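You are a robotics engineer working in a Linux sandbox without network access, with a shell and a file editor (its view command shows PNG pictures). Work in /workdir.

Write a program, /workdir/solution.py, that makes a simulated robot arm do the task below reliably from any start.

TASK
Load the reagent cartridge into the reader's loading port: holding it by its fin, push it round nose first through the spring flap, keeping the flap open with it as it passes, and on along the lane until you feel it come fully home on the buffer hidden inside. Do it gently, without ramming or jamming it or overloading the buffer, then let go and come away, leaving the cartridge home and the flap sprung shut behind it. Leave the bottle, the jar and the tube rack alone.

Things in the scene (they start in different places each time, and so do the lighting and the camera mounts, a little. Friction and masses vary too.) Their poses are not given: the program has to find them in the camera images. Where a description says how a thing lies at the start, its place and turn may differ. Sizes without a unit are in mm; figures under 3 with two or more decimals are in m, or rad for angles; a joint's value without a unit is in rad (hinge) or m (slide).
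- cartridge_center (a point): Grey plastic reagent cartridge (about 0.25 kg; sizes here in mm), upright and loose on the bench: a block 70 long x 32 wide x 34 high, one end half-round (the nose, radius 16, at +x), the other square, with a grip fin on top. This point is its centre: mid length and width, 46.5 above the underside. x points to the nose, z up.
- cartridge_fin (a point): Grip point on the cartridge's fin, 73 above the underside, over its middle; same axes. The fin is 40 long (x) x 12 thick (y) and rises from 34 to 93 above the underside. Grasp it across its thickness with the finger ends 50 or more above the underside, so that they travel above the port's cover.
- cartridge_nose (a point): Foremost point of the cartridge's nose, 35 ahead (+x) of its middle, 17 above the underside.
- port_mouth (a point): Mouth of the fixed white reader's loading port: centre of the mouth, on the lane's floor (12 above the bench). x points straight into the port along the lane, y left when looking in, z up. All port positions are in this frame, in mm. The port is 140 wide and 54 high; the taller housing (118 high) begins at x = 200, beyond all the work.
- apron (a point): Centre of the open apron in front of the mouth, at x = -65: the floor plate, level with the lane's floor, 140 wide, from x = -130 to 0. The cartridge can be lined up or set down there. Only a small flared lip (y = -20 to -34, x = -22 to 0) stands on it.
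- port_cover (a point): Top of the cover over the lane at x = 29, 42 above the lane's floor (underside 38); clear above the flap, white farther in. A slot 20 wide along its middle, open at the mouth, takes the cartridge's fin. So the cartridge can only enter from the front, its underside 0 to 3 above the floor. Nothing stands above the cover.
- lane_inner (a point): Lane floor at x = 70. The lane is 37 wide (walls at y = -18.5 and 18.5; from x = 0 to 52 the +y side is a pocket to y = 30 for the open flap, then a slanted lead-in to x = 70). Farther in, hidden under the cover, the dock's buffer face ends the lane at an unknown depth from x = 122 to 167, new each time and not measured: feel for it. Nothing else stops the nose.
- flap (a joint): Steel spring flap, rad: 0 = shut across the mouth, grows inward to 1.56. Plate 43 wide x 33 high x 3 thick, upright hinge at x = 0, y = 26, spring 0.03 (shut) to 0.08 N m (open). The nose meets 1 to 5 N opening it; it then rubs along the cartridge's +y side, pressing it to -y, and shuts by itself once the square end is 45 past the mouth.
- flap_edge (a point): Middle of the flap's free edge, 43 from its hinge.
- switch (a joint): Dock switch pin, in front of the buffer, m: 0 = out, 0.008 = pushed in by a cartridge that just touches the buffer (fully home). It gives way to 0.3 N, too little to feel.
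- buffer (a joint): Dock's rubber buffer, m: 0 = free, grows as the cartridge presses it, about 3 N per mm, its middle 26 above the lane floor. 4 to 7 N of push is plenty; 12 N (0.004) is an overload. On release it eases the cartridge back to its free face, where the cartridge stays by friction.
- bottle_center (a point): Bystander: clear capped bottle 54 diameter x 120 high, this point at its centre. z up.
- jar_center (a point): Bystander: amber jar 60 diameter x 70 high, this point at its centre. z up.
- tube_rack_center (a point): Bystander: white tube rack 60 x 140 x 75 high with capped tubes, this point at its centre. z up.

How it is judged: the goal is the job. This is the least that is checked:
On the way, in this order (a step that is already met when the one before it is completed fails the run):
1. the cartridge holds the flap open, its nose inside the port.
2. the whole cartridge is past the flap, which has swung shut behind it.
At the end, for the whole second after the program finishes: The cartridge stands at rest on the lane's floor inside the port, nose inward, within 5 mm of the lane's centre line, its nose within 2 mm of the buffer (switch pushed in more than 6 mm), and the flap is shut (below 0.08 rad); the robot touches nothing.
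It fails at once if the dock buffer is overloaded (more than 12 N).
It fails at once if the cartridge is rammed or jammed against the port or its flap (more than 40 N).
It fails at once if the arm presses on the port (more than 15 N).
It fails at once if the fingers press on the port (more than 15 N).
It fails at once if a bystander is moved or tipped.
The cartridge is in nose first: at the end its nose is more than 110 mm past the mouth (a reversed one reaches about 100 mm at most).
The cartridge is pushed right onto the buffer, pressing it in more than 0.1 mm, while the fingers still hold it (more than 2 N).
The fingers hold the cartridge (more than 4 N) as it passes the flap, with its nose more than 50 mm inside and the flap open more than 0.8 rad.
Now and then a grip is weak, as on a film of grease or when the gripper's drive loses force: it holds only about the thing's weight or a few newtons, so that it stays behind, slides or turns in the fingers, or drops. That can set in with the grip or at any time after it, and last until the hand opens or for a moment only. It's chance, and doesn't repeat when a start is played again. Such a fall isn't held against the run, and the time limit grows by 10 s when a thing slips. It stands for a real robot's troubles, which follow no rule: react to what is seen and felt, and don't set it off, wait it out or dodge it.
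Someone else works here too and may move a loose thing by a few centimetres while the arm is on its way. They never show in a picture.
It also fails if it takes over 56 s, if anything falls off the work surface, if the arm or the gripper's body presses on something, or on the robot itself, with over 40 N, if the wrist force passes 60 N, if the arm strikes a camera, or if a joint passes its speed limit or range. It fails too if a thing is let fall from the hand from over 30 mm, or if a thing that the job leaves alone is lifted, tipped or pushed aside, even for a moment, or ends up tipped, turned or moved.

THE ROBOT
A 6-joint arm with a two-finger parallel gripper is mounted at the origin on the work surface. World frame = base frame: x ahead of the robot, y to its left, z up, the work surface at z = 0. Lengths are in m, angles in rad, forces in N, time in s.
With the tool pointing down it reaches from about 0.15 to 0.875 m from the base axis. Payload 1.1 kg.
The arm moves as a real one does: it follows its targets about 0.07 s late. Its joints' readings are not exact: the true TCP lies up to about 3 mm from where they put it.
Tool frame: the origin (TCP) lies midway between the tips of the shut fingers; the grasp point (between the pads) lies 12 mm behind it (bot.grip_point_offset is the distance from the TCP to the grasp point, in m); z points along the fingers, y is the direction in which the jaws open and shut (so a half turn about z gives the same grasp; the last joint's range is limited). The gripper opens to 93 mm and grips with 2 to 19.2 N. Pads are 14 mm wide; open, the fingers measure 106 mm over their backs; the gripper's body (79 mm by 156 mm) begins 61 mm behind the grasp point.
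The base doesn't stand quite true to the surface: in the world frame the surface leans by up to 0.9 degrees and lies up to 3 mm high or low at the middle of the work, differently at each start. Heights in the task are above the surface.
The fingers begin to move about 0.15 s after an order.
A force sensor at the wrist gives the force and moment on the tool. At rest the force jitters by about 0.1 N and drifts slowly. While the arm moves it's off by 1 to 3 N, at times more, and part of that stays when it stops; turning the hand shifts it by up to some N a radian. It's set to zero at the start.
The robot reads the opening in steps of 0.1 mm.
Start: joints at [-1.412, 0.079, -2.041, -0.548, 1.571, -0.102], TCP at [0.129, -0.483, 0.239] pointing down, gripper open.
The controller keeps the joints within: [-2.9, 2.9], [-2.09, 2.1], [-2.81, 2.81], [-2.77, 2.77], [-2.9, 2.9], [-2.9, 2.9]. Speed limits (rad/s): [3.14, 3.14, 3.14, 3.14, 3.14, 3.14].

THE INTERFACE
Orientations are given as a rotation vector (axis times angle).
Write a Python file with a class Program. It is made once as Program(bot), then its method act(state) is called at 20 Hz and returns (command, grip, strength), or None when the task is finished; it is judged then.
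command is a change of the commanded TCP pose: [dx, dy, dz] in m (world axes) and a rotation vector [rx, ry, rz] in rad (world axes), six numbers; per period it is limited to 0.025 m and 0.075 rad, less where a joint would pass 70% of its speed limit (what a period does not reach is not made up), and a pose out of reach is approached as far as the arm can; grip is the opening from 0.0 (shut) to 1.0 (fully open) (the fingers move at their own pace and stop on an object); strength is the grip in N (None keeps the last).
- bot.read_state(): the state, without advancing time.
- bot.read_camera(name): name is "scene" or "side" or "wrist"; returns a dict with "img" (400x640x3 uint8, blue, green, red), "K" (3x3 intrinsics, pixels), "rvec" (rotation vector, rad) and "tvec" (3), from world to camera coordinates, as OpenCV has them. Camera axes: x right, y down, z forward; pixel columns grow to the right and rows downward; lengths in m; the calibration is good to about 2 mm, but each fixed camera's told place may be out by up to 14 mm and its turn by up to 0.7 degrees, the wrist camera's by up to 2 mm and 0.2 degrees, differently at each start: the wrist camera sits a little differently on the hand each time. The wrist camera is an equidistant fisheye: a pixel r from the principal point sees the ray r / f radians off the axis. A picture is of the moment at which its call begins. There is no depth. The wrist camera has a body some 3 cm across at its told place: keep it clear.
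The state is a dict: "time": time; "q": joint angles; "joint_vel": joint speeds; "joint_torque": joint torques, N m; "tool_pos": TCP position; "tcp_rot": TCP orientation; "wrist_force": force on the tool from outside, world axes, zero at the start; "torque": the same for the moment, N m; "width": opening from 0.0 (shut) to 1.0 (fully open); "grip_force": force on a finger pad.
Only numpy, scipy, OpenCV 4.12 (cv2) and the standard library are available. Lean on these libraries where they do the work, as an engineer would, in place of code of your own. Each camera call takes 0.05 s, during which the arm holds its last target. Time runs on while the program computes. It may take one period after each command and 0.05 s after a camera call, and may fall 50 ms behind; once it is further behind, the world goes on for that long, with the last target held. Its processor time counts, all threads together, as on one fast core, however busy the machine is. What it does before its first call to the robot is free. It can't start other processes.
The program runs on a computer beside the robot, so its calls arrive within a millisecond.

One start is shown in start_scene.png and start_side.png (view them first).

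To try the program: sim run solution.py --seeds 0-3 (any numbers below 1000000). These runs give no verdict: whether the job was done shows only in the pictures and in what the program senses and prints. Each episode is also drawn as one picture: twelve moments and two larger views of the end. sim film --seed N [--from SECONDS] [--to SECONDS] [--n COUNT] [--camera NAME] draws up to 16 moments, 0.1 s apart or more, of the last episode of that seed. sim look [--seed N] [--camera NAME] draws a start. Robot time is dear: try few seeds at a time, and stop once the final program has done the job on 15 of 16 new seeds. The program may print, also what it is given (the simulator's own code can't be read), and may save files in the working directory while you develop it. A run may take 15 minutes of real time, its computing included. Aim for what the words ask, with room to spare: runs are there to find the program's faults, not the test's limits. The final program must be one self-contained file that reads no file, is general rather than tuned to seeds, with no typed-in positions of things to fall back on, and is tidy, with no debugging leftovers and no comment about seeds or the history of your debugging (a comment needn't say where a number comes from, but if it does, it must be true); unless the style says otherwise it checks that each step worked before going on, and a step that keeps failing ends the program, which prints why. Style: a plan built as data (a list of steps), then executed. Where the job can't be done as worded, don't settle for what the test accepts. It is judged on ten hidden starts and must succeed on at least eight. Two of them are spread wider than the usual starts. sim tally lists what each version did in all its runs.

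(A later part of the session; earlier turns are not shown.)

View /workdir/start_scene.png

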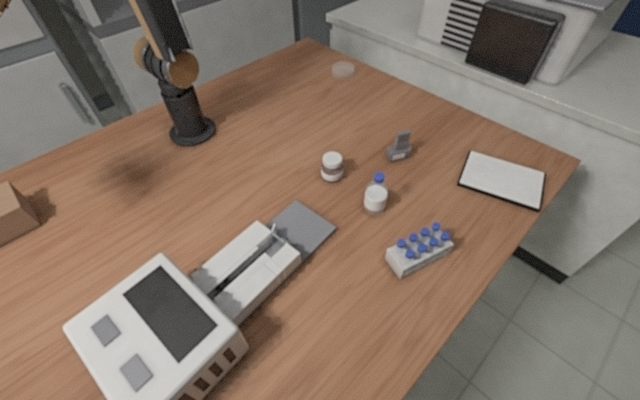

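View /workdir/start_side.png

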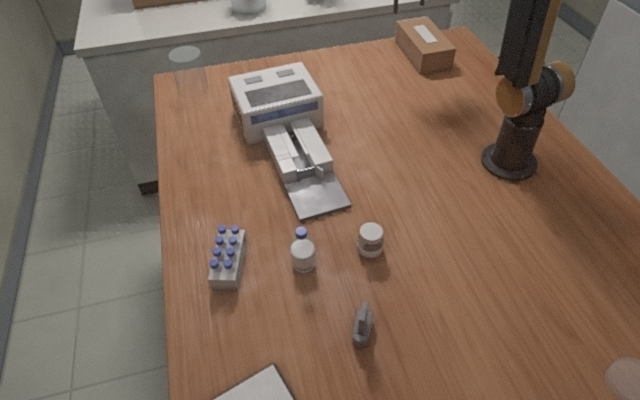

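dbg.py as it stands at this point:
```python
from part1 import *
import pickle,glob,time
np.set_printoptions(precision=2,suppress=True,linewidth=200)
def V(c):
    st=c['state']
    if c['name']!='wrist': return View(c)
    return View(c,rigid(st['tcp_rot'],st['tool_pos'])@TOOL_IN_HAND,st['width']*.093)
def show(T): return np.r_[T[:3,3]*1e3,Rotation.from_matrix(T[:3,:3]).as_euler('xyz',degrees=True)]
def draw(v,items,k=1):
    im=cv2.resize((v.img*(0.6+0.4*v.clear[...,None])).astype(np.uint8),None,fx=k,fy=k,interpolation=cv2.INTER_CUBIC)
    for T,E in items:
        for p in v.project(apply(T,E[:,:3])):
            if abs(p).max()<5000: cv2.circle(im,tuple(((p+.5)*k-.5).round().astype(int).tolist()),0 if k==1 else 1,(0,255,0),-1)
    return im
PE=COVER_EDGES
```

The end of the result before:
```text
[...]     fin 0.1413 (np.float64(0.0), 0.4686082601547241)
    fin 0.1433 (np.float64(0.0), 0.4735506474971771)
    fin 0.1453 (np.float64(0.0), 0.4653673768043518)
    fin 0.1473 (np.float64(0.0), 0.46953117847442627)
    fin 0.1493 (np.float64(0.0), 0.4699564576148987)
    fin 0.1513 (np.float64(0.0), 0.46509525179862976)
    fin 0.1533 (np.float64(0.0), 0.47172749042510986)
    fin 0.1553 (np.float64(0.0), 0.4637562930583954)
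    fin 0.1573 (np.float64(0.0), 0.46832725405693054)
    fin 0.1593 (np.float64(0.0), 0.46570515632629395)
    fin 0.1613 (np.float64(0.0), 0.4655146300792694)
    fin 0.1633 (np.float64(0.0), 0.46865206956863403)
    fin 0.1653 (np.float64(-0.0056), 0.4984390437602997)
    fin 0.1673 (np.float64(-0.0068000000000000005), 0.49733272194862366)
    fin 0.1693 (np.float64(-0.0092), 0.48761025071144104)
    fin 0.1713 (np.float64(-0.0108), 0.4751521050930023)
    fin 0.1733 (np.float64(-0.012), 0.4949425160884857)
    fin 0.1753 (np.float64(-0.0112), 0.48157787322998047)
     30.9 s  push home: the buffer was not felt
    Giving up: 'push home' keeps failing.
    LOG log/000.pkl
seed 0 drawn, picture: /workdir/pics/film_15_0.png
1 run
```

View /workdir/pics/film_15_0.png

```bash
cd /workdir; cat > tr.py <<'E'
from dbg import *
import sys
S,T=pickle.load(open('log/%s.pkl'%sys.argv[1],'rb')); t0,t1=map(float,sys.argv[2:4]); k=int(sys.argv[4]) if len(sys.argv)>4 else 1
for st,P,H,tg,fl in T[::k]:
    if t0<=st['time']<=t1:
        hand=rigid(st['tcp_rot'],st['tool_pos'])@TOOL_IN_HAND; H=pose(z=-.057) if H is None else H
        c=(inv(P)@hand@H)[:3,3]+[.035,0,-fl]
        print('%.2f'%st['time'],c*1e3,'F',P[:3,:3].T@st['wrist_force'],'M',P[:3,:3].T@st['torque'],round(st['width']*93,1),round(st['grip_force'],1))
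E
python3 tr.py 000 16 31 3; cat > t4.py <<'E'
from dbg import *
S,T=pickle.load(open('log/000.pkl','rb')); W=[V(c) for c in S if c['name']=='wrist']
ims=[draw(W[0],[(S[3]['port'],PE)]),np.clip(np.dstack([W[0].light/2,W[0].light/2,W[0].wood])*255,0,255).astype(np.uint8)]+[W[i].img for i in (19,22,26,-1)]
print(np.percentile(W[0].light[100:200,340:380],[10,50,90]))
cv2.imwrite('m.png',np.vstack([np.hstack(ims[i:i+2]) for i in range(0,6,2)]))
E
python3 t4.py
```

View /workdir/m.png

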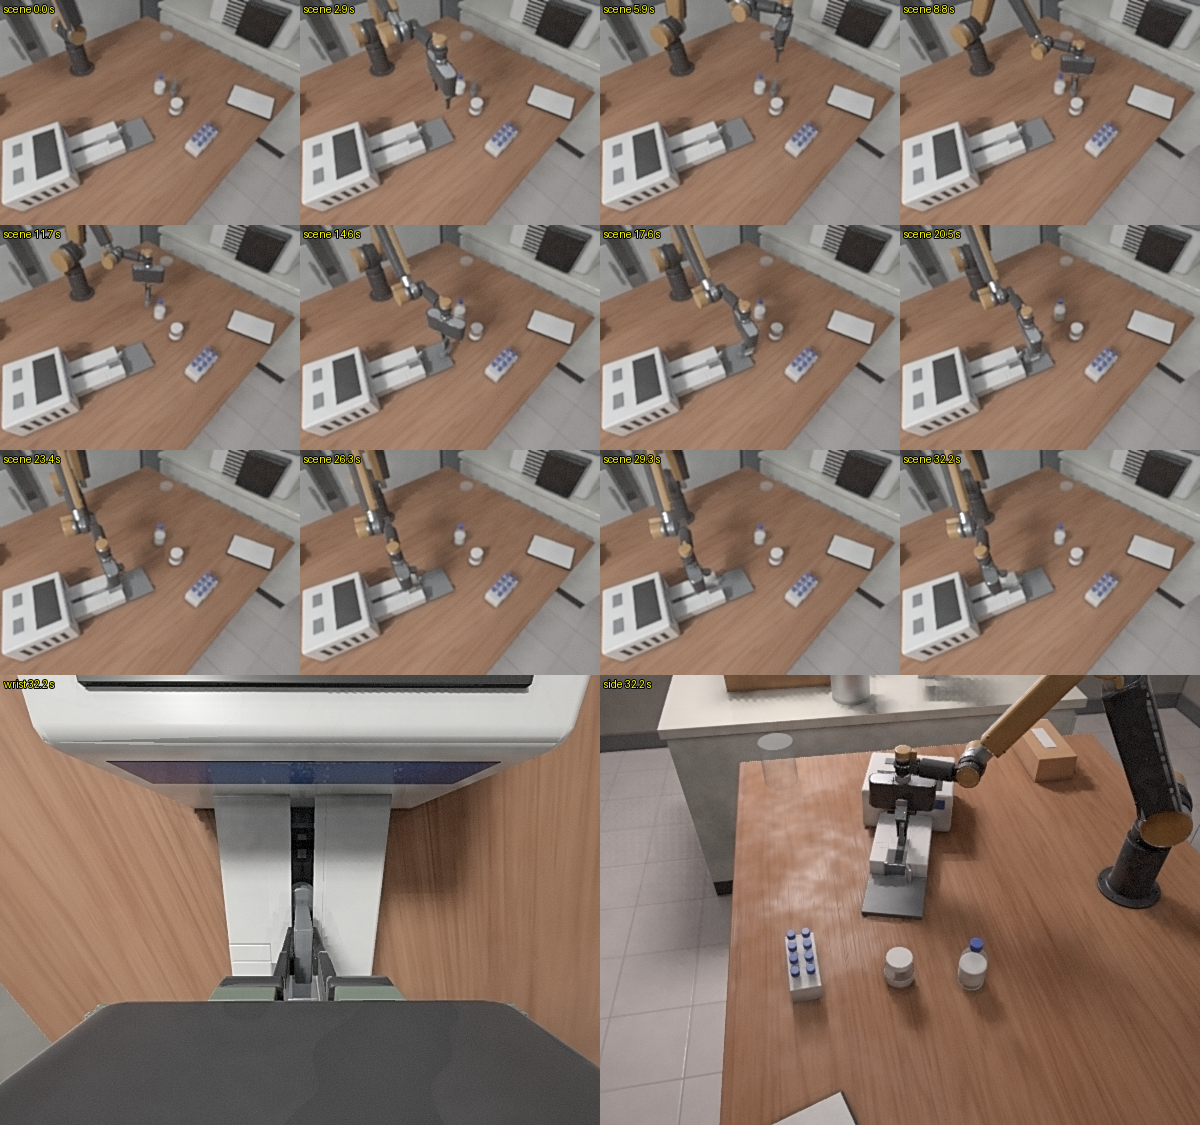

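```text
16.05 [-36.09   0.47   6.6 ] F [ 0.39  2.13 -2.7 ] M [ 0.07  0.01 -0.  ] 11.9 19.2
16.20 [-36.31   0.85   6.27] F [ 0.47  2.42 -2.79] M [ 0.08 -0.    0.  ] 11.9 19.2
16.35 [-36.38   0.86   4.97] F [ 0.44  2.4  -2.37] M [ 0.07 -0.    0.  ] 11.9 19.2
16.50 [-36.34   0.49   3.46] F [ 0.17  2.5  -2.65] M [0.08 0.01 0.01] 11.9 19.2
16.65 [-36.32   0.37   2.17] F [ 0.27  2.37 -2.47] M [0.07 0.01 0.  ] 11.9 19.2
16.80 [-36.31   0.32   0.93] F [ 0.13  2.59 -2.43] M [0.07 0.01 0.  ] 11.9 19.2
16.95 [-36.27   0.3   -0.28] F [ 0.58  2.68 -2.56] M [ 0.09 -0.01  0.  ] 11.9 19.2
17.10 [-36.33   0.59   0.  ] F [0.43 1.38 1.62] M [-0.23 -0.07  0.01] 11.9 19.2
17.25 [-36.37   0.8   -0.01] F [0.69 0.48 2.25] M [-0.31 -0.08  0.01] 11.9 19.2
17.40 [-36.     0.53   0.02] F [-0.27  2.47 -0.06] M [ 0.13  0.16 -0.  ] 11.9 19.2
17.55 [-32.97  -1.01   0.29] F [ 0.14  2.29 -3.4 ] M [ 0.07 -0.01  0.  ] 11.9 19.2
17.70 [-31.43  -0.32   2.14] F [ 0.46  2.09 -2.67] M [ 0.08 -0.01  0.01] 11.9 19.2
17.85 [-31.19  -0.07   2.77] F [ 0.05  2.14 -3.02] M [ 0.07  0.   -0.  ] 11.9 19.2
18.00 [-28.07  -0.15   2.51] F [-0.24  1.93 -2.59] M [0.08 0.01 0.  ] 11.9 19.2
18.20 [-21.54   0.23   2.2 ] F [ 0.62  2.32 -3.09] M [0.08 0.02 0.  ] 11.9 19.2
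18.40 [-14.82   0.17   1.87] F [ 0.01  2.6  -2.47] M [0.09 0.02 0.01] 11.9 19.2
18.55 [-9.87  0.12  1.73] F [ 0.18  2.08 -2.07] M [0.08 0.01 0.01] 11.9 19.2
18.75 [-4.36  0.11  1.61] F [ 0.48  2.43 -2.4 ] M [ 0.07  0.   -0.  ] 11.9 19.2
18.95 [-0.04  0.05  1.49] F [-0.01  2.68 -2.8 ] M [0.09 0.02 0.  ] 11.9 19.2
19.10 [3.05 0.01 1.45] F [ 0.37  2.61 -2.48] M [0.08 0.   0.  ] 11.9 19.2
19.30 [6.77 0.01 1.44] F [ 0.35  1.89 -2.55] M [ 0.08  0.01 -0.  ] 11.9 19.2
19.50 [10.68  0.03  1.43] F [ 0.03  2.41 -2.49] M [0.08 0.02 0.  ] 11.9 19.2
19.70 [14.92  0.01  1.41] F [ 0.13  2.55 -2.85] M [0.08 0.02 0.01] 11.9 19.2
19.85 [18.04 -0.01  1.4 ] F [ 0.62  2.2  -2.94] M [0.08 0.   0.  ] 11.9 19.2
20.05 [21.78 -0.    1.4 ] F [ 0.48  2.3  -2.97] M [0.08 0.01 0.  ] 11.9 19.2
20.25 [25.67  0.01  1.41] F [ 0.14  2.34 -2.61] M [0.08 0.02 0.  ] 11.9 19.2
20.45 [29.91  0.01  1.4 ] F [ 0.07  2.47 -2.55] M [0.09 0.01 0.  ] 11.9 19.2
20.60 [33.03 -0.02  1.39] F [ 0.19  3.   -2.57] M [0.07 0.   0.  ] 11.9 19.2
20.80 [36.77 -0.    1.4 ] F [ 0.44  2.45 -2.41] M [0.08 0.01 0.  ] 11.9 19.2
21.10 [40.55  0.01  1.38] F [-0.21  2.5  -2.39] M [0.07 0.04 0.  ] 11.9 19.2
21.30 [44.94  0.01  1.42] F [-0.41  2.19 -2.66] M [0.07 0.01 0.01] 11.9 19.2
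21.45 [49.27 -0.02  1.4 ] F [ 0.25  2.5  -2.56] M [0.07 0.01 0.01] 11.9 19.2
21.65 [54.91  0.02  1.44] F [-2.32  2.34 -2.63] M [0.1  0.4  0.01] 11.9 19.2
21.85 [61.65 -0.21  1.27] F [-2.32  2.53 -1.84] M [-0.02  0.51  0.01] 11.9 19.2
22.00 [66.72 -0.35  1.15] F [-2.7   0.92 -1.95] M [-0.16  0.59 -0.01] 11.9 19.2
22.20 [73.06 -0.33  1.14] F [-2.6   0.6  -2.89] M [-0.31  0.58 -0.03] 11.9 19.2
22.40 [79.71 -0.05  1.34] F [-2.46 -0.05 -2.57] M [-0.4   0.51 -0.03] 11.9 19.2
22.60 [86.7   0.23  1.55] F [-1.59 -0.25 -2.33] M [-0.41  0.39 -0.04] 11.9 19.2
22.75 [91.72  0.28  1.6 ] F [-1.31  0.18 -2.35] M [-0.39  0.31 -0.03] 11.9 19.2
22.95 [97.72  0.27  1.6 ] F [-1.13 -0.03 -2.51] M [-0.35  0.25 -0.03] 11.9 19.2
23.15 [103.79   0.2    1.54] F [-1.13  0.64 -2.52] M [-0.3   0.22 -0.02] 11.9 19.2
23.35 [110.6    0.06   1.44] F [-0.61  0.89 -2.54] M [-0.3   0.1  -0.03] 11.9 19.2
23.50 [115.56  -0.03   1.38] F [-0.92  0.45 -2.84] M [-0.29  0.11 -0.01] 11.9 19.2
23.70 [119.03  -0.02   1.38] F [ 0.02  0.54 -2.23] M [-0.29  0.1  -0.01] 11.9 19.2
23.90 [120.31  -0.02   1.39] F [-0.42  0.89 -2.63] M [-0.29  0.11 -0.01] 11.9 19.2
24.10 [122.03   0.01   1.4 ] F [-0.22  0.81 -2.76] M [-0.29  0.11 -0.  ] 11.9 19.2
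24.25 [123.28   0.02   1.41] F [-0.44  1.17 -2.41] M [-0.29  0.11  0.01] 11.9 19.2
24.45 [124.79   0.03   1.41] F [ 0.12  0.86 -2.41] M [-0.28  0.1  -0.  ] 11.9 19.2
24.65 [126.33  -0.14   1.31] F [-0.35  0.31 -2.31] M [-0.3   0.11  0.01] 11.9 19.2
24.85 [128.02  -0.14   1.31] F [-0.28  0.61 -2.64] M [-0.3   0.11  0.  ] 11.9 19.2
25.00 [129.26  -0.14   1.31] F [-0.06  0.41 -2.62] M [-0.3   0.11  0.  ] 11.9 19.2
25.20 [130.75  -0.15   1.32] F [-0.2   0.85 -2.45] M [-0.29  0.11  0.01] 11.9 19.2
25.40 [132.3   -0.17   1.32] F [-0.19  0.65 -2.51] M [-0.3   0.11  0.01] 11.9 19.2
25.60 [134.03   0.21   1.58] F [ 0.08  0.88 -2.59] M [-0.29  0.11  0.02] 11.9 19.2
25.75 [135.28   0.22   1.61] F [-0.13  0.53 -1.94] M [-0.3   0.11  0.02] 11.9 19.2
25.95 [136.79   0.2    1.61] F [-0.4   0.8  -2.17] M [-0.29  0.11  0.02] 11.9 19.2
26.15 [138.35   0.17   1.61] F [ 0.    0.94 -2.46] M [-0.3   0.11  0.03] 11.9 19.2
26.35 [140.08   0.34   1.73] F [-0.1   0.85 -2.61] M [-0.3   0.1   0.02] 11.9 19.2
26.50 [141.35   0.48   1.83] F [-0.16  0.55 -2.31] M [-0.3   0.1   0.02] 11.9 19.2
26.70 [142.9    0.28   1.73] F [-0.39  0.55 -2.61] M [-0.31  0.1   0.03] 11.9 19.2
26.90 [144.41  -0.29   1.05] F [ 0.12  0.55 -2.55] M [-0.29  0.11  0.03] 11.9 19.2
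27.10 [146.06  -0.4    0.92] F [-0.39  1.01 -2.66] M [-0.3   0.11  0.04] 11.9 19.2
27.25 [147.26  -0.64   0.81] F [-0.04  1.07 -2.89] M [-0.28  0.1   0.04] 11.9 19.2
27.45 [148.72  -0.69   0.84] F [-0.21  0.8  -2.51] M [-0.29  0.11  0.05] 11.9 19.2
27.65 [150.34   0.09   1.39] F [-0.22  0.66 -2.51] M [-0.29  0.11  0.04] 11.9 19.2
27.85 [152.05   0.22   1.53] F [-0.14  0.3  -2.53] M [-0.3   0.1   0.04] 11.9 19.2
28.00 [153.3    0.17   1.53] F [-0.23  0.65 -2.42] M [-0.3   0.1   0.05] 11.9 19.2
28.20 [154.8    0.09   1.54] F [-0.21  0.47 -2.83] M [-0.29  0.11  0.05] 11.9 19.2
28.40 [156.36   0.02   1.54] F [-0.22  0.68 -2.34] M [-0.29  0.12  0.06] 11.9 19.2
28.60 [158.05   0.     1.32] F [-0.41  1.07 -2.73] M [-0.29  0.11  0.06] 11.9 19.2
28.75 [159.3    0.01   1.34] F [-0.1   0.45 -2.56] M [-0.29  0.11  0.06] 11.9 19.2
28.95 [160.8    0.05   1.41] F [-0.57  0.78 -2.48] M [-0.29  0.12  0.06] 11.9 19.2
29.15 [162.36   0.05   1.43] F [-0.11  1.05 -2.54] M [-0.29  0.1   0.06] 11.9 19.2
29.35 [164.06   0.05   1.42] F [-0.43  0.82 -2.08] M [-0.29  0.1   0.07] 11.9 19.2
29.50 [165.57   0.89   2.  ] F [-0.26  2.12 -2.42] M [0.07 0.01 0.01] 11.9 19.2
29.70 [167.08   0.9    2.08] F [ 0.15  2.75 -3.07] M [0.09 0.   0.  ] 11.9 19.2
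29.90 [168.47  -0.25   1.16] F [-0.18  2.39 -2.97] M [0.07 0.01 0.01] 11.9 19.2
30.10 [170.1   -0.48   1.04] F [ 0.37  2.49 -2.21] M [0.08 0.01 0.  ] 11.9 19.2
30.25 [171.29  -0.64   1.  ] F [ 0.1   2.41 -2.74] M [0.09 0.01 0.  ] 11.9 19.2
30.45 [172.7   -0.82   0.86] F [ 0.28  2.52 -2.67] M [ 0.08  0.01 -0.  ] 11.9 19.2
30.65 [174.33  -0.03   1.33] F [ 0.07  2.51 -2.53] M [0.09 0.02 0.01] 11.9 19.2
30.85 [176.05   0.13   1.48] F [-0.1   2.65 -2.35] M [0.09 0.01 0.01] 11.9 19.2
[1.71 1.72 1.74]
```

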